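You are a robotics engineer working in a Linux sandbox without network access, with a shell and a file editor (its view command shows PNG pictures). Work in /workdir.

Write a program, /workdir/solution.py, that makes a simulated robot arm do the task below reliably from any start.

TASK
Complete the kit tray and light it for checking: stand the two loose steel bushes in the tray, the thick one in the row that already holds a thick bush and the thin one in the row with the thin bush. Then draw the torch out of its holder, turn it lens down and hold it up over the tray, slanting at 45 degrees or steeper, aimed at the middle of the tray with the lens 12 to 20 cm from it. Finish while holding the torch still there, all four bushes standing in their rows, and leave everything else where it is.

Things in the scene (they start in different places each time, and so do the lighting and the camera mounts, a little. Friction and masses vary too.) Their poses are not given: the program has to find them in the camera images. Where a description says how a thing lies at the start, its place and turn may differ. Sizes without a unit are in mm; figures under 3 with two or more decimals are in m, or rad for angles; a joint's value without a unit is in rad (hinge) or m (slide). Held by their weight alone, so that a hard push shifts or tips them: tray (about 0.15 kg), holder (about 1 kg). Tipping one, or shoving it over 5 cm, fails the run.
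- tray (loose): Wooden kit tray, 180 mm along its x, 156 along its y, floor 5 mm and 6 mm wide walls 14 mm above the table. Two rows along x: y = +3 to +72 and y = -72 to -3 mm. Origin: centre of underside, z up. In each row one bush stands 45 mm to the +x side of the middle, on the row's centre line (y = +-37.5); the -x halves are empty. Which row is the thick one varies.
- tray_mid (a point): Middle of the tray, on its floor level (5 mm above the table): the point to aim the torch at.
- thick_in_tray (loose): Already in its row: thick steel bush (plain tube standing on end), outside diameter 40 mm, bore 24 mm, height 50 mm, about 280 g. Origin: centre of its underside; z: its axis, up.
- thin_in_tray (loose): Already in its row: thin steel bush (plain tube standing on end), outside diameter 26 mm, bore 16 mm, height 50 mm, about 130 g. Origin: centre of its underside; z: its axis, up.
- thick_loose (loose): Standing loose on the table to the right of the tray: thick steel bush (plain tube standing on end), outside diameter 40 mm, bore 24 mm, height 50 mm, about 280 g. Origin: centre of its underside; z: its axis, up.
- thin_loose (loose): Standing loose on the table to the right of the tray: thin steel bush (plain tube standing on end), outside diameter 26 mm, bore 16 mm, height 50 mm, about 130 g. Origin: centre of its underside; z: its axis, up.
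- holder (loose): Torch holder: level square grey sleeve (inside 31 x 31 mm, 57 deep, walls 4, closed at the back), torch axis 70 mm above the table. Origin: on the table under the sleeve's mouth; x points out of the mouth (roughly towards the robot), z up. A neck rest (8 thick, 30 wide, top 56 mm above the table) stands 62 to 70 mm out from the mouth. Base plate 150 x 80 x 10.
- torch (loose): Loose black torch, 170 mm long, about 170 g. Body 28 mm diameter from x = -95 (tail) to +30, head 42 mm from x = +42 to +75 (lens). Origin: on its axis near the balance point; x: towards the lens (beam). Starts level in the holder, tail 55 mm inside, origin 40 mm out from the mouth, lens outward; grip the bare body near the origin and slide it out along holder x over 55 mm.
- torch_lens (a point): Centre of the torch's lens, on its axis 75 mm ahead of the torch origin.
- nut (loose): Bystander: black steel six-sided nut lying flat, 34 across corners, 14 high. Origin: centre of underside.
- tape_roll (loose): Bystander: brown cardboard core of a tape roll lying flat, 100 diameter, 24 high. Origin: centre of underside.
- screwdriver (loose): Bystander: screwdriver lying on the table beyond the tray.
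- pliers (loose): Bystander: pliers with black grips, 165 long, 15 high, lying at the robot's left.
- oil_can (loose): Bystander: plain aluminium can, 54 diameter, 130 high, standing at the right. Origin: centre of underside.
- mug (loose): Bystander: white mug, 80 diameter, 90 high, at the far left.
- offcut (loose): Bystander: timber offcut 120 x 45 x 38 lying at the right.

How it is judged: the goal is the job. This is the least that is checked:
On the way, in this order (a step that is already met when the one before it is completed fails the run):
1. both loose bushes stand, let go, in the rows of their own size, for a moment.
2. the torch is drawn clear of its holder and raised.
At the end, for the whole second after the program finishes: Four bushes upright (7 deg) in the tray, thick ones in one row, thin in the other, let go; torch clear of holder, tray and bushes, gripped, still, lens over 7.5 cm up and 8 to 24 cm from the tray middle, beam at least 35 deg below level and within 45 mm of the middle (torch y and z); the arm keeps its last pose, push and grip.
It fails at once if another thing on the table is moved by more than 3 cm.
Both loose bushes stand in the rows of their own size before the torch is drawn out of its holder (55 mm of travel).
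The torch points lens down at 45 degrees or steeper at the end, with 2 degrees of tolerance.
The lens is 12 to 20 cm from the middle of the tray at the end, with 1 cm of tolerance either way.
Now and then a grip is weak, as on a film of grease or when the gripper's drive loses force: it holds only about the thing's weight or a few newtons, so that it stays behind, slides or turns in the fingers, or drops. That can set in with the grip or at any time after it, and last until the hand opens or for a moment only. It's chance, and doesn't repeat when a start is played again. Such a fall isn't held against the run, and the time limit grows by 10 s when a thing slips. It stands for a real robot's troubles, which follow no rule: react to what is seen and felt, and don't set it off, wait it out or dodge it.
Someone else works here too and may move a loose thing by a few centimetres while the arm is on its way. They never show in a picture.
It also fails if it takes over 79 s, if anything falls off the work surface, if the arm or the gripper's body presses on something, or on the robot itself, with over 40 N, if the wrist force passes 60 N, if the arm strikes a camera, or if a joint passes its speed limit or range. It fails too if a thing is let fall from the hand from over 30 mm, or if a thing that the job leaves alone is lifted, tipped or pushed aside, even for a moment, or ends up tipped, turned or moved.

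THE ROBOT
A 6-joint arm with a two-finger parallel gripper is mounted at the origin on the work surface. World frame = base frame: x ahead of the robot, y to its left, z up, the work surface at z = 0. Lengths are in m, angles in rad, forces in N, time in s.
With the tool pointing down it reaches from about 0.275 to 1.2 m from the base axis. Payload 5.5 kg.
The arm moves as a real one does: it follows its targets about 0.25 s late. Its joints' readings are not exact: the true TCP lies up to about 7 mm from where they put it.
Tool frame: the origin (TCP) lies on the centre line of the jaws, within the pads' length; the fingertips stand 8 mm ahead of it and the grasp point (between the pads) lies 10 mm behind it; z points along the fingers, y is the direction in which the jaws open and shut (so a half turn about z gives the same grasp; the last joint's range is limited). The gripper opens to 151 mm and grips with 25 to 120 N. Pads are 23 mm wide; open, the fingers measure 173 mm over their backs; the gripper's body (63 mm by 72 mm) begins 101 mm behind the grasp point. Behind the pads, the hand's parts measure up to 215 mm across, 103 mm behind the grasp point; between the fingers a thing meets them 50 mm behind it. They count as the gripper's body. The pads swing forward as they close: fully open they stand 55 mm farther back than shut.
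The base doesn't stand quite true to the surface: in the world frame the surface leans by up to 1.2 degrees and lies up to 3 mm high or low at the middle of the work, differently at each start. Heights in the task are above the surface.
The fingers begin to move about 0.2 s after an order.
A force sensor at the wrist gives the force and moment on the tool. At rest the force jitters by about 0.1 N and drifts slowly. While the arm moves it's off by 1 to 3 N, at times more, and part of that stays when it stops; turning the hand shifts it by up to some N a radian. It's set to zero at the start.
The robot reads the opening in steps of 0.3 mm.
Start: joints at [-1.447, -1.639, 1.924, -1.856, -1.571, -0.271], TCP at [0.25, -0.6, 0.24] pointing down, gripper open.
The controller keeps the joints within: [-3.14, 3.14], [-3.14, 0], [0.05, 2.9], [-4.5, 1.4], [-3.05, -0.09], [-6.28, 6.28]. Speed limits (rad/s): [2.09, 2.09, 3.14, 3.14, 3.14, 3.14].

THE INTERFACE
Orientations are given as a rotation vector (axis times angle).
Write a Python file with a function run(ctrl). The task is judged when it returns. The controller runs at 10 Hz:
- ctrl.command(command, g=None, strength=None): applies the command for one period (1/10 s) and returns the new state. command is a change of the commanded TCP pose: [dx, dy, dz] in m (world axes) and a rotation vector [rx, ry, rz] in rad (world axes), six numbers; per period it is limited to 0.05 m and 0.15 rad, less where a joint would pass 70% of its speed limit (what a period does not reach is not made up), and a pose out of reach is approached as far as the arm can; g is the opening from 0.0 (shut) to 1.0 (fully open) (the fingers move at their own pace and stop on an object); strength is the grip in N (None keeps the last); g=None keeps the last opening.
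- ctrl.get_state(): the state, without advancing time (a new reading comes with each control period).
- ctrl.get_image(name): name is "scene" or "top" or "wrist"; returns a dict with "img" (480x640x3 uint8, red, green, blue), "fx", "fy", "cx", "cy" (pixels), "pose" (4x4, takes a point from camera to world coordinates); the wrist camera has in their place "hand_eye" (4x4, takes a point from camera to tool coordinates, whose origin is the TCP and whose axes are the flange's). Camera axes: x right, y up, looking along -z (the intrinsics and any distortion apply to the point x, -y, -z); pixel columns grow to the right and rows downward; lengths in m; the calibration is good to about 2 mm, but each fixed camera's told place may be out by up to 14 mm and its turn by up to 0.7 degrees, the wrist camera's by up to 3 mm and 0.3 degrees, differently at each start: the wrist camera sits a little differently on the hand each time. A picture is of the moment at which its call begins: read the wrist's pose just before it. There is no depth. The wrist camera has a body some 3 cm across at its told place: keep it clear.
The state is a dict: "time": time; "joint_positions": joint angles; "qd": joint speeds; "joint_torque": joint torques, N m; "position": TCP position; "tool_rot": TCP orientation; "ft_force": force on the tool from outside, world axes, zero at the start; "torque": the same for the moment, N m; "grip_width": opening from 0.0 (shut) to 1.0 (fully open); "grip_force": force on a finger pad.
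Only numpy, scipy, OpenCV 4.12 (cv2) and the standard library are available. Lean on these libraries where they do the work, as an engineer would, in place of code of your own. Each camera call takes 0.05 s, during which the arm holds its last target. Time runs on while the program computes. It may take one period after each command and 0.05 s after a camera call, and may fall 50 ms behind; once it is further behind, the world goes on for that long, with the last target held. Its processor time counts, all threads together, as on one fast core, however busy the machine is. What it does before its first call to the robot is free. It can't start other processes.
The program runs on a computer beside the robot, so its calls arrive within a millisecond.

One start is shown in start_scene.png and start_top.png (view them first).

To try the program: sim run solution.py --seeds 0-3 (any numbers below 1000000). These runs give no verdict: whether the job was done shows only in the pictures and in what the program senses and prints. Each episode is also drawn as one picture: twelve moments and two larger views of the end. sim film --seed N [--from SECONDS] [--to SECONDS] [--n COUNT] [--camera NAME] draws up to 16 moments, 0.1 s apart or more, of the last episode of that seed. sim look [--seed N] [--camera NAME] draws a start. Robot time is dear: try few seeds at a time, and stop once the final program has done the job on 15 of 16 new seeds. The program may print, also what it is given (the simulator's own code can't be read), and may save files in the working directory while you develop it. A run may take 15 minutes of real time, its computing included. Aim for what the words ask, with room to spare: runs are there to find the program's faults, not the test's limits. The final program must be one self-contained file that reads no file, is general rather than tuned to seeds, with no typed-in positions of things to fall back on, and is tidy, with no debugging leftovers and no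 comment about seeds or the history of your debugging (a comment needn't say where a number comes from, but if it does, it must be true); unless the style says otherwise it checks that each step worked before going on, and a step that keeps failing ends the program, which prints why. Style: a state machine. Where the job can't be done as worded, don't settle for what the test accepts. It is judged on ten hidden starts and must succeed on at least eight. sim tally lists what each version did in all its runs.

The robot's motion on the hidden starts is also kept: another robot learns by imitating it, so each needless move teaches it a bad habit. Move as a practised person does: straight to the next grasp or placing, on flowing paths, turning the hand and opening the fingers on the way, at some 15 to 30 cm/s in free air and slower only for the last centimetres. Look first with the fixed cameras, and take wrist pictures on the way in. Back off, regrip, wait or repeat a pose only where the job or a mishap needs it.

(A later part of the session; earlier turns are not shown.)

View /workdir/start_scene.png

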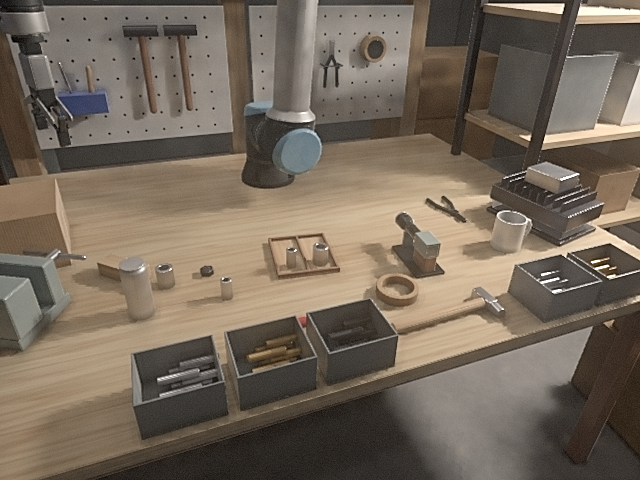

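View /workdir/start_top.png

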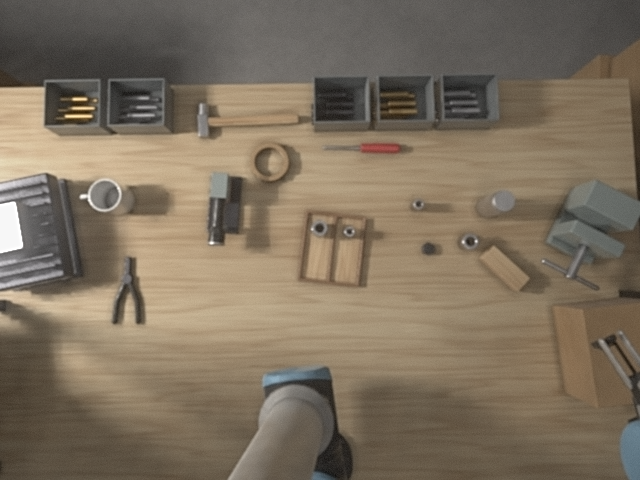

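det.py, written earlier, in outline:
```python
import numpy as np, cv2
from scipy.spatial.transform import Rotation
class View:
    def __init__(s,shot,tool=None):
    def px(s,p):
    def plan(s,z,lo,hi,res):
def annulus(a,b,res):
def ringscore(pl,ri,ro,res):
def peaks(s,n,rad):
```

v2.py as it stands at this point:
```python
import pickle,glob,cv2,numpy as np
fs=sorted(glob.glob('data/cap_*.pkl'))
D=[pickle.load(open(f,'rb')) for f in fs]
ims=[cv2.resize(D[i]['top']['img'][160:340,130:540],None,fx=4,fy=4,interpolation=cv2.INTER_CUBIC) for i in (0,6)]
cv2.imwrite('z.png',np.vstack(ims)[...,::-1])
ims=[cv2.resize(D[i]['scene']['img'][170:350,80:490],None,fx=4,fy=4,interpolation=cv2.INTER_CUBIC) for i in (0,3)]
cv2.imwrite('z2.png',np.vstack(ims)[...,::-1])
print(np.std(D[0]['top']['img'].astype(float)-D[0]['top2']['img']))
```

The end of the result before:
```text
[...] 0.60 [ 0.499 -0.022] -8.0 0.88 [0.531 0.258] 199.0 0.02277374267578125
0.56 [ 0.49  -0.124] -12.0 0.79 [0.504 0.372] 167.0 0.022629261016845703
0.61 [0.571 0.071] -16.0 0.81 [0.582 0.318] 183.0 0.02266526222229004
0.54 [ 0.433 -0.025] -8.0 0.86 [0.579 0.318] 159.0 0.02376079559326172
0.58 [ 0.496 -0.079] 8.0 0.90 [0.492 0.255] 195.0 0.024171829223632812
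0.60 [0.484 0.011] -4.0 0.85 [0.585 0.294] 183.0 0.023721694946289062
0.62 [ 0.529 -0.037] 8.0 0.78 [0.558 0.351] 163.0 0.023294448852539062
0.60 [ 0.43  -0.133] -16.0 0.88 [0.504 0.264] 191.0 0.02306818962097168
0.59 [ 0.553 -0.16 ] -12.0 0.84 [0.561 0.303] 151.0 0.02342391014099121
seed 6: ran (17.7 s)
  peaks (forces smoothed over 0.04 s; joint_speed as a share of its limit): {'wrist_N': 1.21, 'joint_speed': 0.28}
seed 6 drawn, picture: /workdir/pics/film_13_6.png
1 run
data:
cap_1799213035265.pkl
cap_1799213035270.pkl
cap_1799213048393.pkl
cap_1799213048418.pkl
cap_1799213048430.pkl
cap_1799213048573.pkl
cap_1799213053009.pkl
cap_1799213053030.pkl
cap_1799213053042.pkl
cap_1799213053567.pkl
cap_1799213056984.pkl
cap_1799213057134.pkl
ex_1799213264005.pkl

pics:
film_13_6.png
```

```bash
cd /workdir; cat > v4.py <<'E'
import pickle,glob,cv2,numpy as np
top,log,S,b,T,H=pickle.load(open(sorted(glob.glob('data/ex_*'))[-1],'rb'))
print(len(log))
for i,(n,s,im) in enumerate(log): print(i,round(s['time'],2),s['position'].round(3),round(s['grip_width'],3))
for p,s in S[:42]: print(round(s['time'],2),p.round(4),s['position'].round(4),s['ft_force'].round(2),round(s['grip_width'],3))
idx=[3,6,8,10,11,12,19,22,23,31,34,38]
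ims=[log[i][2]['img'] for i in idx]
cv2.imwrite('z.png',np.vstack([np.hstack(ims[k:k+3]) for k in range(0,12,3)])[...,::-1])
E
python3 v4.py
```

View /workdir/z.png

View /workdir/pics/film_13_6.png

```text
41
0 0.35 [ 0.252 -0.598  0.24 ] 0.934
1 0.7 [ 0.264 -0.585  0.236] 0.535
2 1.05 [ 0.288 -0.559  0.229] 0.5
3 1.4 [ 0.319 -0.525  0.219] 0.5
4 1.75 [ 0.351 -0.489  0.209] 0.5
5 2.1 [ 0.381 -0.456  0.2  ] 0.5
6 2.45 [ 0.403 -0.432  0.193] 0.5
7 2.9 [ 0.414 -0.421  0.185] 0.5
8 3.25 [ 0.414 -0.421  0.149] 0.5
9 3.6 [ 0.414 -0.42   0.104] 0.5
10 4.25 [ 0.414 -0.42   0.085] 0.5
11 5.3 [ 0.414 -0.42   0.085] 0.27
12 6.15 [ 0.414 -0.42   0.085] 0.179
13 6.5 [ 0.414 -0.42   0.092] 0.276
14 6.85 [ 0.414 -0.42   0.132] 0.4
15 7.3 [ 0.415 -0.414  0.167] 0.4
16 7.65 [ 0.418 -0.367  0.168] 0.4
17 8.0 [ 0.424 -0.28   0.164] 0.4
18 8.35 [ 0.43  -0.176  0.159] 0.4
19 8.7 [ 0.436 -0.078  0.154] 0.4
20 9.05 [ 0.439 -0.01   0.151] 0.4
21 9.4 [0.439 0.012 0.143] 0.4
22 9.75 [0.439 0.014 0.107] 0.4
23 10.3 [0.439 0.014 0.085] 0.4
24 10.65 [0.439 0.014 0.092] 0.4
25 11.0 [0.44  0.014 0.132] 0.4
26 11.45 [0.441 0.018 0.168] 0.4
27 11.8 [0.454 0.042 0.173] 0.4
28 12.15 [0.479 0.089 0.178] 0.4
29 12.5 [0.51  0.148 0.185] 0.4
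30 12.85 [0.541 0.208 0.191] 0.4
31 13.2 [0.567 0.259 0.197] 0.4
32 13.75 [0.585 0.293 0.192] 0.4
33 14.1 [0.585 0.294 0.15 ] 0.4
34 14.65 [0.585 0.294 0.125] 0.4
35 15.0 [0.585 0.294 0.125] 0.4
36 15.35 [0.585 0.294 0.128] 0.4
37 15.7 [0.585 0.294 0.133] 0.4
38 16.25 [0.585 0.294 0.135] 0.4
39 16.3 [0.585 0.294 0.135] 0.4
40 16.35 [0.585 0.294 0.135] 0.4
0.15 [ 0.251  -0.5989  0.2397] [ 0.25 -0.6   0.24] [-0.01 -0.11  0.09] 0.999
0.25 [ 0.2538 -0.5958  0.2388] [ 0.2504 -0.5996  0.2399] [-0.45 -0.12  0.23] 0.999
0.35 [ 0.2583 -0.5909  0.2375] [ 0.2517 -0.5982  0.2395] [ 0.27 -0.07  0.25] 0.934
0.5 [ 0.2643 -0.5843  0.2357] [ 0.2553 -0.5942  0.2384] [-0.5  -0.41  0.35] 0.786
0.6 [ 0.2716 -0.5764  0.2334] [ 0.2589 -0.5904  0.2373] [ 0.04 -0.23  0.69] 0.662
0.7 [ 0.2799 -0.5672  0.2309] [ 0.2639 -0.5849  0.2358] [-0.3  -0.33  0.34] 0.535
0.85 [ 0.2892 -0.5569  0.228 ] [ 0.2731 -0.5749  0.233 ] [-0.47 -0.04  0.75] 0.5
0.95 [ 0.2993 -0.5459  0.225 ] [ 0.2797 -0.5677  0.2311] [-1.01  1.18 -0.84] 0.5
1.05 [ 0.3099 -0.5343  0.2218] [ 0.2877 -0.559   0.2286] [-0.45 -0.1  -0.33] 0.5
1.2 [ 0.3208 -0.5223  0.2184] [ 0.3005 -0.545   0.2247] [0.32 0.07 1.41] 0.5
1.3 [ 0.332 -0.51   0.215] [ 0.309  -0.5358  0.2222] [ 0.84  0.02 -0.22] 0.5
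1.4 [ 0.3431 -0.4978  0.2116] [ 0.3186 -0.5254  0.2192] [-0.83 -0.28 -0.14] 0.5
1.55 [ 0.3541 -0.4857  0.2083] [ 0.3329 -0.5096  0.2148] [ 1.12 -0.86  1.91] 0.5
1.65 [ 0.3647 -0.4741  0.205 ] [ 0.3418 -0.4999  0.2122] [-1.69 -0.57  0.52] 0.5
1.75 [ 0.3748 -0.4631  0.202 ] [ 0.3514 -0.4894  0.2092] [-1.07 -0.19 -0.9 ] 0.5
1.9 [ 0.3841 -0.4529  0.1991] [ 0.365  -0.4743  0.205 ] [-1.12  0.46 -0.28] 0.5
2.0 [ 0.3924 -0.4437  0.1966] [ 0.3731 -0.4654  0.2026] [ 0.01 -0.37 -0.49] 0.5
2.1 [ 0.3997 -0.4357  0.1944] [ 0.3812 -0.4565  0.2001] [-1.25  0.69 -0.11] 0.5
2.25 [ 0.4057 -0.4291  0.1925] [ 0.3921 -0.4444  0.1967] [-0.85 -0.42 -0.26] 0.5
2.35 [ 0.4102 -0.4242  0.1912] [ 0.3979 -0.438   0.195 ] [-0.86  0.66  0.06] 0.5
2.45 [ 0.413  -0.4211  0.1903] [ 0.4031 -0.4321  0.1933] [-1.09 -0.1   0.06] 0.5
2.6 [ 0.414 -0.42   0.19 ] [ 0.409  -0.4256  0.1915] [-0.35 -0.09  0.49] 0.5
2.7 [ 0.414  -0.42    0.1864] [ 0.4113 -0.423   0.1907] [-0.39  0.8   0.45] 0.5
2.8 [ 0.414  -0.42    0.1767] [ 0.4127 -0.4216  0.189 ] [-0.76 -0.61  0.6 ] 0.5
2.9 [ 0.414  -0.42    0.1628] [ 0.4135 -0.4209  0.1845] [-0.92 -0.22  0.31] 0.5
3.05 [ 0.414  -0.42    0.1462] [ 0.4139 -0.4204  0.1725] [-0.35  0.71  0.95] 0.5
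3.15 [ 0.414  -0.42    0.1288] [ 0.4141 -0.4204  0.1622] [-0.59  1.67  1.39] 0.5
3.25 [ 0.414  -0.42    0.1122] [ 0.4142 -0.4205  0.1489] [-0.97  0.22  1.12] 0.5
3.4 [ 0.414  -0.42    0.0983] [ 0.4142 -0.4203  0.1278] [-1.07  0.6   0.59] 0.5
3.5 [ 0.414  -0.42    0.0886] [ 0.4142 -0.4203  0.1155] [ 0.02  0.12 -0.16] 0.5
3.6 [ 0.414 -0.42   0.085] [ 0.4142 -0.4203  0.1042] [-0.63 -0.25 -0.12] 0.5
3.75 [ 0.414 -0.42   0.085] [ 0.414  -0.42    0.0924] [-0.95 -0.5  -0.56] 0.5
3.85 [ 0.414 -0.42   0.085] [ 0.414  -0.4199  0.0886] [-0.79  0.06 -0.83] 0.5
3.95 [ 0.414 -0.42   0.085] [ 0.414  -0.4199  0.0867] [-0.23  0.35 -0.65] 0.5
4.05 [ 0.414 -0.42   0.085] [ 0.414  -0.42    0.0858] [-0.59  0.2  -0.23] 0.5
4.15 [ 0.414 -0.42   0.085] [ 0.414  -0.42    0.0854] [-0.3   0.14 -0.26] 0.5
4.25 [ 0.414 -0.42   0.085] [ 0.414  -0.42    0.0852] [-0.31  0.14 -0.11] 0.5
4.4 [ 0.414 -0.42   0.085] [ 0.414  -0.42    0.0851] [-0.4   0.2  -0.04] 0.5
4.5 [ 0.414 -0.42   0.085] [ 0.414 -0.42   0.085] [-0.4   0.02 -0.08] 0.5
4.6 [ 0.414 -0.42   0.085] [ 0.414 -0.42   0.085] [-0.47 -0.21 -0.21] 0.405
4.7 [ 0.414 -0.42   0.085] [ 0.414 -0.42   0.085] [-0.45 -0.03 -0.28] 0.3
4.8 [ 0.414 -0.42   0.085] [ 0.414 -0.42   0.085] [-0.36 -0.14 -0.04] 0.27
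```

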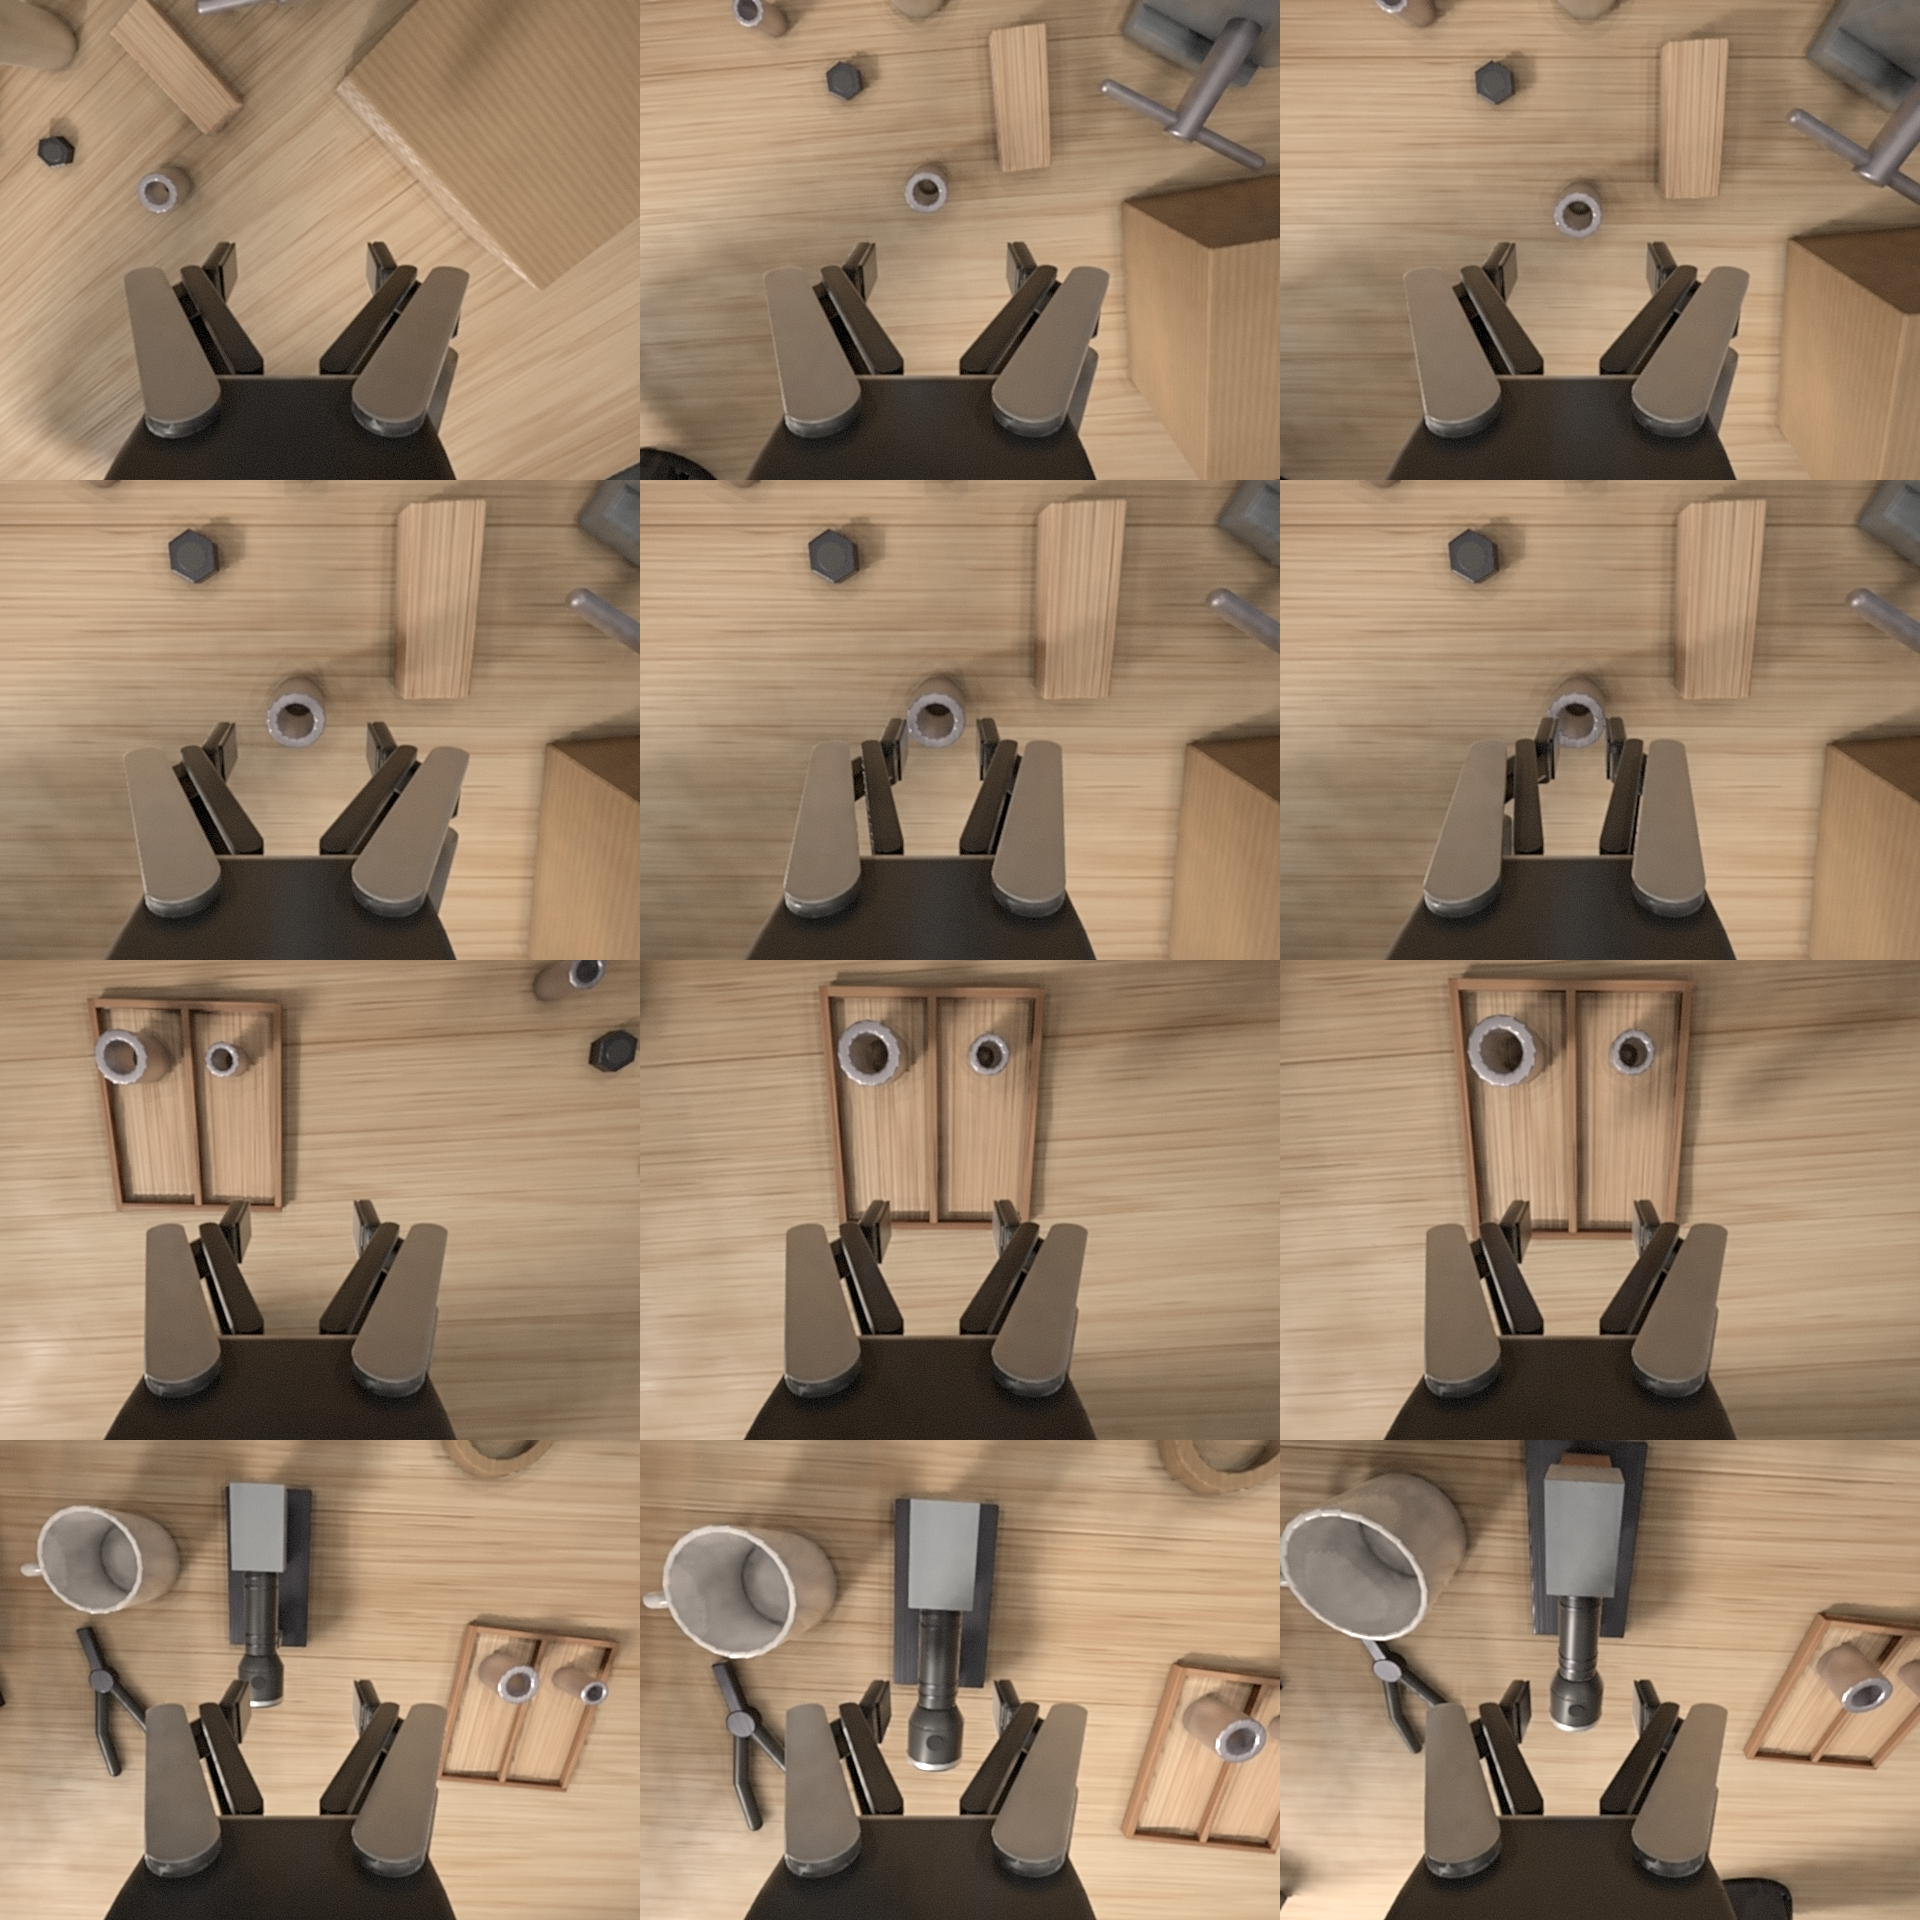

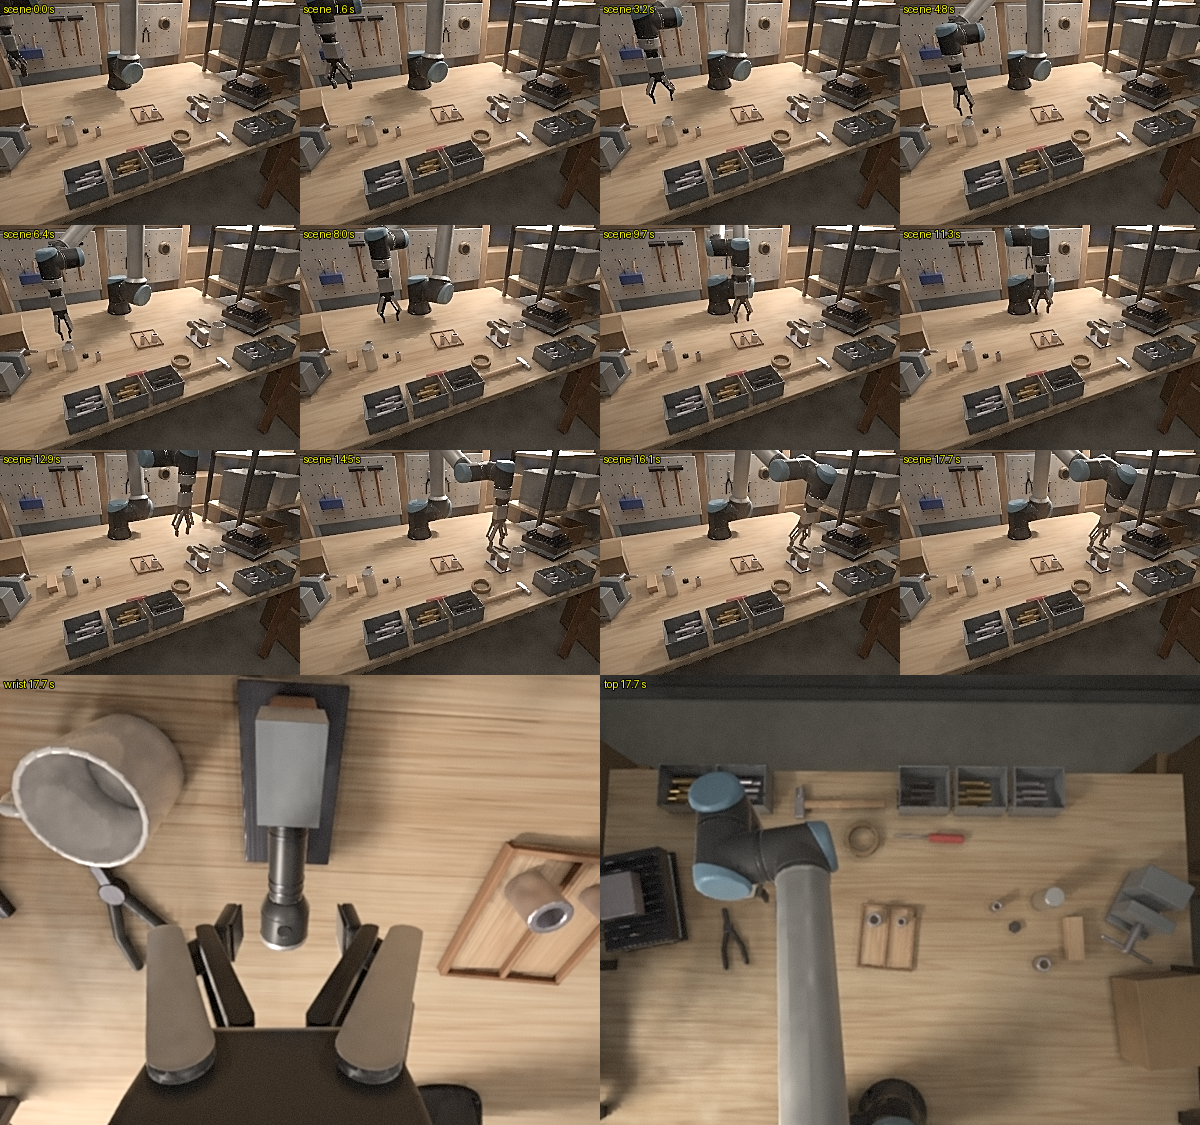

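```bash
cd /workdir; cat > v5.py <<'E'
import pickle,glob,cv2,numpy as np
top,log,S,b,T,H=pickle.load(open(sorted(glob.glob('data/ex_*'))[-1],'rb'))
rows=[]
for i,(x,y) in ((10,(220,160)),(23,(170,20)),(23,(290,20)),(34,(220,50)),(34,(220,190))):
    r=cv2.resize(log[i][2]['img'][y:y+150,x:x+150],None,fx=2.6,fy=2.6,interpolation=cv2.INTER_CUBIC)
    f=r.astype(np.float32)+8
    c=np.log(f[...,0]/f[...,2]); c2=np.log(f[...,0]/f[...,1])
    g=lambda a:cv2.cvtColor(np.clip(a,0,255).astype(np.uint8),cv2.COLOR_GRAY2RGB)
    rows.append(np.vstack([r,g(c*350+50),g(c2*700+40)]))
cv2.imwrite('z.png',np.hstack(rows)[...,::-1])
from det import *
def tool(s):
    T=np.eye(4);T[:3,:3]=Rotation.from_rotvec(s['tool_rot']).as_matrix();T[:3,3]=s['position'];return T
def tri(obs):
    A=[]
    for i,(u,v) in obs:
        P=View(log[i][2],tool(log[i][1])).P;A+=[u*P[2]-P[0],v*P[2]-P[1]]
    X=np.linalg.svd(np.array(A))[2][-1];return X[:3]/X[3]
print('box',tri([(3,(337,88)),(6,(485,201)),(10,(545,264))]))
print('box',tri([(3,(541,288)),(6,(572,249))]))
print('vise handle',tri([(6,(465,88)),(10,(573,120))]))
print('bush',tri([(3,(157,193)),(6,(285,192)),(10,(296,239))]))
E
python3 v5.py
```

View /workdir/z.png

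```text
box [ 0.37841413 -0.61784166  0.00890922]
box [ 0.3749619  -0.56825701  0.32630169]
vise handle [ 0.49261984 -0.56627007  0.08543406]
bush [ 0.41535685 -0.41591331  0.05577081]
```

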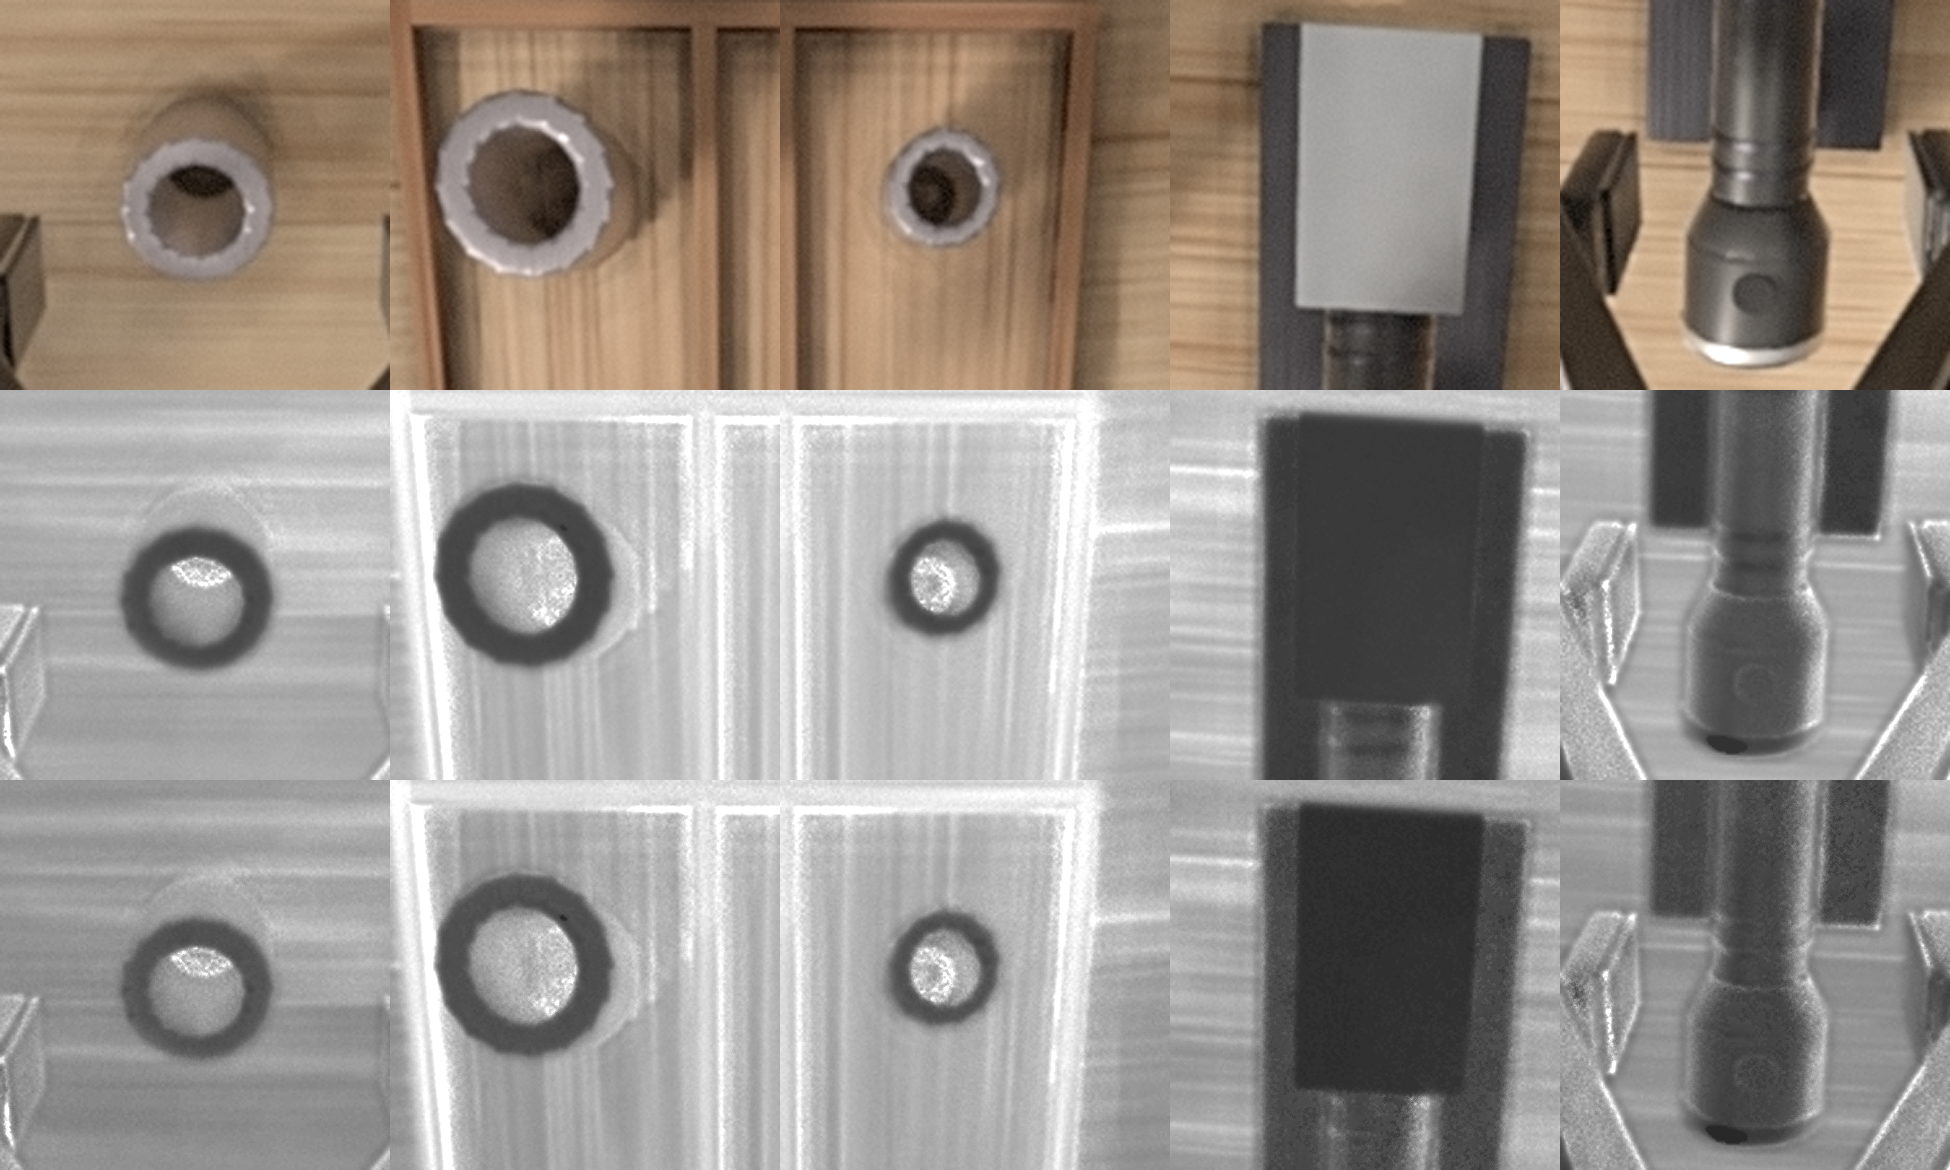

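```bash
cd /workdir; mkdir -p src; cat > src/a_head.py <<'E'
"""Complete the kit tray with two bushes, then hold the torch over it.

The top camera gives the layout; the wrist camera refines each target on the way in and
watches what is in the hand. The job itself is the state machine in class Job.
Units are m, rad, N and s; poses are 4x4 matrices.
"""
from collections import Counter
from dataclasses import dataclass
from enum import Enum, auto

import cv2
import numpy as np
from scipy.interpolate import BSpline
from scipy.optimize import least_squares
from scipy.spatial.transform import Rotation

cv2.setNumThreads(1)

# The things, as the task describes them.
BUSH_HEIGHT = 0.050
BUSH_RADII = {"thick": (0.012, 0.020), "thin": (0.008, 0.013)}  # bore, outside
TRAY_HALF = np.array([0.090, 0.078])
TRAY_FLOOR, TRAY_WALL = 0.005, 0.014
SEAT_X, ROW_Y = 0.045, 0.0375
TORCH_AXIS_HEIGHT = 0.070
TORCH_TAIL, TORCH_LENS = -0.095, 0.075
TORCH_BODY_RADIUS, TORCH_HEAD_RADIUS = 0.014, 0.021
SLEEVE_MOUTH, SLEEVE_BACK, SLEEVE_HALF = -0.040, -0.101, 0.0195  # about the seated torch
CAN_RADIUS, CAN_HEIGHT = 0.027, 0.130
FULL_OPENING = 0.151

# The part of the bench that is searched, as two (x, y) corners.
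WORK_AREA = np.array([[0.26, -0.62], [0.84, 0.62]])

X, Y, Z = np.eye(3)


class JobFailed(Exception):
    """The job cannot go on; the message says why."""


# ---------------------------------------------------------------- geometry

def make_pose(position, yaw=0.0, pitch=0.0):
    """A frame turned about z, then about its own y (positive pitch dips its x axis)."""
    pose = np.eye(4)
    pose[:3, :3] = Rotation.from_euler("ZY", [yaw, pitch]).as_matrix()
    pose[:3, 3] = position
    return pose


def hand_pose(position, yaw, lean=0.0):
    """The hand pointing down, camera side towards yaw, its body leaning to that side."""
    return make_pose(position, yaw, lean) @ np.diag([1.0, -1.0, -1.0, 1.0])


def apply(pose, points):
    return np.asarray(points) @ pose[:3, :3].T + pose[:3, 3]


def heading(pose):
    return np.arctan2(pose[1, 0], pose[0, 0])


def wrap(angle):
    return (angle + np.pi) % (2 * np.pi) - np.pi


def turn_between(start, end):
    """The rotation vector, in world axes, that takes one pose's axes to the other's."""
    return Rotation.from_matrix(end[:3, :3] @ start[:3, :3].T).as_rotvec()


def displaced(pose, shift, turn=(0.0, 0.0, 0.0)):
    """The pose shifted, and turned about its own origin, in world axes."""
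    result = pose.copy()
    result[:3, :3] = Rotation.from_rotvec(turn).as_matrix() @ pose[:3, :3]
    result[:3, 3] += shift
    return result


def distance(a, b):
    return float(np.linalg.norm(np.subtract(a, b)))


def limited(vector, most):
    return vector * min(1.0, most / max(np.linalg.norm(vector), 1e-12))

E
cat > src/b_view.py <<'E'

# ---------------------------------------------------------------- pictures

BRIGHT, WARM, RED = range(3)  # feature channels: log brightness, log red/blue, log red/green


class View:
    """One picture with its camera. Colour ratios tell steel from wood in light and shade."""

    def __init__(self, shot, tool=None):
        camera = shot["pose"] if tool is None else tool @ shot["hand_eye"]
        lens = np.array([[shot["fx"], 0, -shot["cx"]], [0, -shot["fy"], -shot["cy"]], [0, 0, -1]])
        self.tool = tool
        self.eye = camera[:3, 3]
        self.matrix = lens @ np.linalg.inv(camera)[:3]
        self.colour = shot["img"].astype(np.float32)
        mix = np.array([[1 / 3, 1 / 3, 1 / 3], [1, 0, -1], [1, -1, 0]])
        self.features = cv2.transform(np.log(self.colour + 8), mix)

    def pixels(self, points):
        h = np.asarray(points) @ self.matrix[:, :3].T + self.matrix[:, 3]
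        return h[..., :2] / np.maximum(h[..., 2:], 1e-6)

    def shows(self, points, border=4):
        uv = self.pixels(points)
        size = np.array(self.colour.shape[1::-1])
        return np.all((uv > border) & (uv < size - border), axis=-1)


class Plan:
    """A picture redrawn as a map of the level plane at one height (columns: x, rows: y)."""

    def __init__(self, view, height, area, cell):
        self.corner, self.cell = np.array(area[0]), cell
        size = tuple(np.round(np.subtract(area[1], area[0]) / cell).astype(int))
        to_world = np.array([[cell, 0, self.corner[0]], [0, cell, self.corner[1]],
                             [0, 0, height], [0, 0, 1]])
        self.features = cv2.warpPerspective(
            view.features, view.matrix @ to_world, size,
            flags=cv2.INTER_LINEAR | cv2.WARP_INVERSE_MAP, borderMode=cv2.BORDER_REPLICATE)

    def ring_mean(self, inner, outer):
        """Around every cell, the mean of each feature over an annulus (a disc if inner is 0)."""
        n = int(outer / self.cell) + 1
        r = np.hypot(*np.mgrid[-n:n + 1, -n:n + 1])
        kernel = np.clip(outer / self.cell - r + 0.5, 0, 1)
        if inner:
            kernel *= np.clip(r - inner / self.cell + 0.5, 0, 1)
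        return cv2.filter2D(self.features, -1, kernel / kernel.sum())

    def peaks(self, score, count, apart):
        """The highest separate maxima of a score map, as (score, xy)."""
        score, found = score.copy(), []
        for _ in range(count):
            _, value, _, at = cv2.minMaxLoc(score)
            found.append((value, self.corner + np.array(at) * self.cell))
            cv2.circle(score, at, int(apart / self.cell), -1e3, -1)
        return found

    def match(self, image, boxes, reach, yaws):
        """Best (score, xy, yaw) of a pattern of (x0, x1, y0, y1, value) boxes in the image."""
        n = int(reach / self.cell)
        rows, columns = np.mgrid[-n:n + 1, -n:n + 1].astype(np.float32) * self.cell
        results = []
        for yaw in yaws:
            x = columns * float(np.cos(yaw)) + rows * float(np.sin(yaw))
            y = rows * float(np.cos(yaw)) - columns * float(np.sin(yaw))
            pattern = np.zeros_like(x)
            for x0, x1, y0, y1, value in boxes:
                inside = np.minimum(np.minimum(x - x0, x1 - x), np.minimum(y - y0, y1 - y))
                pattern += np.clip(inside / self.cell + 0.5, 0, 1) * (value - pattern)
            scores = cv2.matchTemplate(image, pattern.astype(np.float32), cv2.TM_CCOEFF_NORMED)
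            _, score, _, at = cv2.minMaxLoc(scores)
            results.append((score, self.corner + (np.array(at) + n) * self.cell, yaw))
        return max(results, key=lambda result: result[0])


def around(centre, reach):
    return np.array([np.subtract(centre[:2], reach), np.add(centre[:2], reach)])


def fan(middle, half_degrees, step_degrees):
    return middle + np.radians(np.arange(-half_degrees, half_degrees + 1e-6, step_degrees))


def fit_outline(view, outline, place, guess, spread, reaches, signed):
    """Fit a thing's outline to the edges in a picture.

    place(parameters) is the thing's pose. outline(eye), in the thing's frame, gives points on
    its edges, the edges' directions and the directions away from the thing. Edges are sought
    within each of reaches (pixels) in turn: steps from grey to wood if signed, else any step.
    Returns the parameters and the share of the outline that lies on edges.
    """
    guess, spread = np.array(guess, float), np.array(spread, float)
    values, support = guess, 0.0
    for reach in reaches:
        pose = place(values)
        points, along, outward = outline(apply(np.linalg.inv(pose), view.eye))
        uv = view.pixels(apply(pose, points))
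        normal = (view.pixels(apply(pose, points + 1e-4 * along)) - uv) @ [[0, 1], [-1, 0]]
        normal /= np.linalg.norm(normal, axis=1, keepdims=True) + 1e-12
        away = view.pixels(apply(pose, points + 1e-4 * outward)) - uv
        normal *= np.sign(np.sum(normal * away, axis=1, keepdims=True))

        offsets = np.arange(-reach - 1, reach + 1.01, 0.5)
        grid = (uv[:, None] + normal[:, None] * offsets[:, None]).astype(np.float32)
        image = view.features if signed else view.colour
        profile = cv2.remap(image, grid, None, cv2.INTER_LINEAR, borderMode=cv2.BORDER_REPLICATE)
        step = profile[:, 4:] - profile[:, :-4]
        strength = step[..., WARM] / 0.05 if signed else np.linalg.norm(step, axis=2) / 14
        best = np.clip(strength.argmax(axis=1), 1, strength.shape[1] - 2)
        left, peak, right = (strength[np.arange(len(uv)), best + k] for k in (-1, 0, 1))
        fine = np.clip((right - left) / np.maximum(4 * peak - 2 * left - 2 * right, 1e-6), -1, 1)
        edges = uv + normal * (offsets[best + 2] + 0.5 * fine)[:, None]
        seen = (peak > 1) & view.shows(apply(pose, points))
        if seen.sum() < 10:
            return guess, 0.0

        def misses(v):
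            gap = view.pixels(apply(place(v), points[seen])) - edges[seen]
            return np.r_[np.sum(gap * normal[seen], axis=1), (v - guess) / spread]

        fit = least_squares(misses, values, loss="cauchy", f_scale=reach / 4, x_scale=spread,
                            ftol=1e-3, max_nfev=12)
        values = fit.x
        support = np.sum(np.abs(fit.fun[:seen.sum()]) < 1.2) / len(points)
    return values, support


def circle(count, start=0.0, end=2 * np.pi):
    """Unit radial and tangent vectors of points on an arc about z."""
    a = np.linspace(start, end, count, endpoint=False)
    radial = np.c_[np.cos(a), np.sin(a), np.zeros(count)]
    return radial, np.cross(Z, radial)


def straight_edge(start, end, outward, count):
    points = np.linspace(start, end, count)
    along = (points[-1] - points[0]) / distance(start, end)
    return points, np.tile(along, (count, 1)), np.tile(outward, (count, 1))


def join(*edges):
    return tuple(np.vstack(parts) for parts in zip(*edges))

E
cat > t1.py <<'E'
exec(open('src/a_head.py').read()+open('src/b_view.py').read())
import pickle,glob,time
top,log,S,b,T,H=pickle.load(open(sorted(glob.glob('data/ex_*'))[-1],'rb'))
def tool(s):
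    T=np.eye(4);T[:3,:3]=Rotation.from_rotvec(s['tool_rot']).as_matrix();T[:3,3]=s['position'];return T
V=[View(l[2],tool(l[1])) for l in log[:39]]
def ring(size):
    ri,ro=BUSH_RADII[size];r,t=circle(32)
    return lambda eye:join((r*ro,t,r),(r*ri,t,-r))
def tri(obs):
    A=[]
    for i,(u,v) in obs:
        P=V[i].matrix;A+=[u*P[2]-P[0],v*P[2]-P[1]]
    X=np.linalg.svd(np.array(A))[2][-1];return X[:3]/X[3]
print('box',tri([(3,(350,78)),(6,(572,249))]))
def series(idx,out,place,g,sp,signed):
    obs=[]
    for i in idx:
        t=time.time()
        v,s=fit_outline(V[i],out,place,g,sp,(6,3),signed)
        print(i,(v*1000).round(1),round(s,2),'%.3f'%(time.time()-t))
        if s>.7: obs.append((i,V[i].pixels(v[:3])))
    print('tri',(tri(obs)*1000).round(1))
series(range(0,17),ring('thick'),make_pose,[.415,-.416,.055],[.02]*3,True)
p=tri([(19,(121,96)),(23,(222,90))]);series(range(17,29),ring('thick'),make_pose,p,[.02]*3,True)
p=tri([(19,(222,99)),(23,(352,92))]);series(range(17,29),ring('thin'),make_pose,p,[.02]*3,True)
def sleeve(eye):
    a,b,h=SLEEVE_BACK,SLEEVE_MOUTH,SLEEVE_HALF
    return join(straight_edge([a+.003,h,h],[b-.003,h,h],Y,16),straight_edge([a+.003,-h,h],[b-.003,-h,h],-Y,16),straight_edge([a,-h+.003,h],[a,h-.003,h],-X,10),straight_edge([b,-h+.003,h],[b,h-.003,h],X,10))
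c=[tri([(31,a),(34,b)]) for a,b in (((230,44),(271,60)),((286,45),(340,63)),((232,130),(269,168)),((286,131),(333,170)))]
print(np.round(c,4));m=np.mean(c,0);yaw=np.radians(181)
g=[m[0]-.0705,m[1]-.001,m[2]-.0195,yaw]
series(range(28,39),sleeve,lambda v:make_pose(v[:3],v[3]),g,[.02,.02,.02,.1],False)
c=[tri([(31,a),(34,b)]) for a,b in (((312,50),(358,64)),((307,206),(344,246)),((229,204),(255,243)))];print(np.round(c,4))
E
python3 t1.py
```

```text
box [ 0.37923331 -0.61750414  0.15681954]
0 [ 416.5 -409.6   49.5] 0.58 0.006
1 [ 420.1 -403.5   38.8] 0.69 0.005
2 [ 417.1 -408.8   45.4] 0.89 0.004
3 [ 415.8 -410.3   45.3] 1.0 0.004
4 [ 414.8 -413.5   49.7] 1.0 0.003
5 [ 413.8 -414.2   48. ] 1.0 0.003
6 [ 413.5 -415.3   48.3] 1.0 0.003
7 [ 412.9 -415.8   47.7] 1.0 0.003
8 [ 412.9 -415.8   48.1] 1.0 0.003
9 [ 413.5 -416.1   51.3] 0.97 0.003
10 [ 413.2 -416.3   50.5] 0.98 0.003
11 [ 413.2 -416.2   50.5] 0.88 0.003
12 [ 412.6 -416.4   48.6] 0.72 0.003
13 [ 413.4 -416.1   51. ] 0.95 0.003
14 [ 413.2 -415.9   49.7] 1.0 0.003
15 [ 412.8 -416.    47.8] 1.0 0.003
16 [ 412.8 -417.5   47.8] 1.0 0.003
tri [ 415.2 -416.2   57.1]
17 [536.7  51.5  61.6] 0.0 0.000
18 [535.7  53.   61.3] 0.34 0.004
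19 [536.1  55.7  54.4] 0.91 0.004
20 [536.2  54.5  53.2] 0.94 0.004
21 [536.2  53.9  53.2] 0.92 0.004
22 [536.3  53.7  54.7] 0.92 0.004
23 [536.5  53.3  56.6] 0.91 0.004
24 [536.4  53.5  55.9] 0.86 0.004
25 [536.2  53.8  54.2] 0.91 0.004
26 [536.   54.2  50.5] 0.83 0.004
27 [535.5  53.4  48.1] 0.91 0.004
28 [534.2  51.   47.3] 0.94 0.003
tri [535.9  52.2  62.2]
17 [530.4 -23.3  60.9] 0.0 0.000
18 [529.9 -18.6  53.9] 0.75 0.004
19 [530.3 -18.9  43.6] 0.98 0.003
20 [530.5 -23.5  34.1] 0.7 0.003
21 [530.5 -24.8  42. ] 0.94 0.003
22 [530.5 -25.1  43.6] 0.92 0.003
23 [530.7 -25.2  46.4] 0.88 0.003
24 [530.7 -25.2  46.9] 0.88 0.003
25 [530.4 -25.3  39.5] 0.84 0.003
26 [530.2 -25.3  38.2] 0.92 0.003
27 [529.1 -26.9  38.2] 0.97 0.003
28 [527.4 -29.4  39.9] 1.0 0.003
tri [530.  -23.3  62.4]
[[0.6949 0.3157 0.0975]
 [0.6965 0.2754 0.0891]
 [0.6339 0.3154 0.1009]
 [0.6334 0.2749 0.0889]]
28 [ 594.1  294.3   74.6 3159. ] 0.0 0.001
29 [ 593.2  293.4   86.3 3134.9] 0.5 0.005
30 [ 593.7  294.7   86.2 3135.7] 0.81 0.005
31 [ 594.   295.9   85.1 3137.4] 1.0 0.005
32 [ 594.1  296.5   85.2 3136.9] 1.0 0.005
33 [ 594.2  296.4   84.  3137.4] 1.0 0.004
34 [ 594.4  296.4   83.7 3136.9] 1.0 0.005
35 [ 594.5  296.3   83.7 3137.1] 1.0 0.005
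36 [ 595.3  296.4   84.1 3135.1] 1.0 0.005
37 [ 595.4  296.4   82.6 3135.8] 1.0 0.005
38 [ 595.5  296.4   82.7 3135.8] 1.0 0.005
tri [592.9 296.6  78.8]
[[0.7044 0.2562 0.0051]
 [0.5529 0.256  0.0108]
 [0.5558 0.3352 0.0238]]
```

```bash
cd /workdir; cat > t2.py <<'E'
exec(open('t1.py').read().split("print('box'")[0])
for size,p,idx in (('thick',[.4152,-.4162,.0571],range(2,17)),('thick',[.5359,.0522,.0622],range(19,29)),('thin',[.530,-.0233,.0624],range(19,29))):
    r,t=circle(32)
    for i in idx:
        o=[]
        for rad,sg in zip(BUSH_RADII[size],(-1,1)):
            def place(v):
                T=make_pose([v[0],v[1],p[2]]);T[:3,:3]*=v[2];return T
            v,s=fit_outline(V[i],lambda e:(r*rad,t,sg*r),place,[p[0],p[1],1],[.02,.02,.5],(4,3),True)
            o+=[v[0]*1e3,v[1]*1e3,v[2]*rad*1e3]
        print(size,i,np.round(o,2),round(distance(V[i].eye,p),3))
D=[pickle.load(open(f,'rb')) for f in sorted(glob.glob('data/cap_*.pkl'))]
g=lambda d:cv2.Laplacian(cv2.GaussianBlur(np.log(d['wrist']['img'].mean(2).astype(np.float32)+8),(0,0),1.5),-1)
for d in D:
    o=[]
    for (x,y,w,h) in ((165,365,70,80),(340,365,70,80),(105,270,45,55),(450,270,45,55)):
        m=cv2.matchTemplate(g(d)[y-20:y+h+20,x-20:x+w+20],g(D[0])[y:y+h,x:x+w],cv2.TM_CCOEFF_NORMED)
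        _,s,_,l=cv2.minMaxLoc(m);o.append((l[0]-20,l[1]-20,round(s,2)))
    print(o)
E
python3 t2.py
```

```text
thick 2 [ 414.85 -415.21   11.5   414.47 -415.51   19.47] 0.45
thick 3 [ 414.81 -415.58   11.55  414.57 -415.71   19.44] 0.415
thick 4 [ 414.99 -415.67   11.52  414.95 -416.09   19.76] 0.386
thick 5 [ 415.06 -415.82   11.5   415.02 -416.1    19.65] 0.368
thick 6 [ 415.18 -416.08   11.67  415.46 -416.16   19.49] 0.36
thick 7 [ 415.05 -416.24   11.66  415.57 -415.98   19.48] 0.353
thick 8 [ 415.22 -416.2    11.71  415.67 -416.05   19.39] 0.319
thick 9 [ 415.2  -416.37   11.95  415.66 -416.38   19.4 ] 0.276
thick 10 [ 415.23 -416.54   11.92  415.73 -416.55   19.37] 0.258
thick 11 [ 415.17 -416.4    12.02  415.77 -416.52   19.25] 0.258
thick 12 [ 415.13 -416.23   12.17  415.81 -416.65   19.1 ] 0.258
thick 13 [ 415.22 -416.4    12.08  415.69 -416.4    19.35] 0.265
thick 14 [ 415.1  -416.22   11.83  415.65 -416.26   19.41] 0.303
thick 15 [ 415.07 -416.2    11.7   415.58 -416.18   19.36] 0.336
thick 16 [ 415.18 -416.46   11.66  415.55 -416.22   19.43] 0.34
thick 19 [535.71  52.13  11.79 535.59  51.91  19.35] 0.339
thick 20 [535.86  52.23  11.6  535.78  52.42  19.49] 0.314
thick 21 [535.97  52.23  11.61 535.79  52.28  19.42] 0.301
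thick 22 [535.99  52.19  11.65 536.    52.16  19.47] 0.265
thick 23 [536.29  52.13  11.8  536.09  52.13  19.41] 0.244
thick 24 [536.16  52.15  11.77 536.1   52.2   19.42] 0.251
thick 25 [535.91  52.27  11.65 535.85  52.33  19.45] 0.29
thick 26 [535.69  52.42  11.48 535.65  52.34  19.44] 0.325
thick 27 [535.75  52.43  11.42 535.62  52.14  19.2 ] 0.327
thick 28 [535.25  52.07  11.38 535.89  52.26  19.19] 0.333
thin 19 [529.9  -23.04   7.52 529.56 -23.19  12.26] 0.315
thin 20 [528.96 -23.25   6.31 529.92 -23.56  12.11] 0.304
thin 21 [530.23 -23.36   7.38 530.02 -23.2   12.24] 0.296
thin 22 [530.08 -23.51   7.45 530.18 -23.26  12.21] 0.26
thin 23 [530.37 -23.8    7.61 530.27 -23.38  12.18] 0.239
thin 24 [530.42 -23.78   7.6  530.14 -23.42  12.24] 0.246
thin 25 [529.98 -23.57   7.32 530.02 -23.26  12.17] 0.286
thin 26 [530.05 -23.27   7.23 529.83 -23.14  12.22] 0.322
thin 27 [529.62 -23.08   7.17 529.95 -22.96  12.22] 0.33
thin 28 [529.67 -22.73   7.44 529.95 -22.57  12.21] 0.348
[(0, 0, 1.0), (0, 0, 1.0), (0, 0, 1.0), (0, 0, 1.0)]
[(-13, -3, 0.58), (-13, -2, 0.86), (-6, -2, 0.9), (-6, -2, 0.74)]
[(-5, -5, 0.81), (-3, -5, 0.92), (-2, -4, 0.9), (-1, -4, 0.89)]
[(20, -16, 0.35), (-2, -16, 0.65), (1, -11, 0.75), (-1, -10, 0.67)]
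[(-2, -2, 0.81), (-4, -1, 0.87), (1, -1, 0.95), (-1, 1, 0.87)]
[(5, -13, 0.49), (-5, -14, 0.57), (1, -7, 0.85), (-4, -8, 0.66)]
[(-9, -6, 0.83), (-8, -6, 0.87), (-4, -3, 0.89), (-3, -4, 0.86)]
[(-10, -5, 0.84), (-10, -3, 0.94), (-3, -4, 0.89), (-4, -2, 0.87)]
[(-2, -2, 0.87), (0, -2, 0.92), (-2, -2, 0.88), (2, -2, 0.95)]
[(0, -6, 0.45), (0, -5, 0.69), (1, -5, 0.89), (2, -4, 0.83)]
[(0, -3, 0.65), (-3, -2, 0.85), (3, -1, 0.94), (-1, 0, 0.87)]
[(-9, -5, 0.7), (-12, -5, 0.83), (-4, -2, 0.9), (-8, -2, 0.79)]
```

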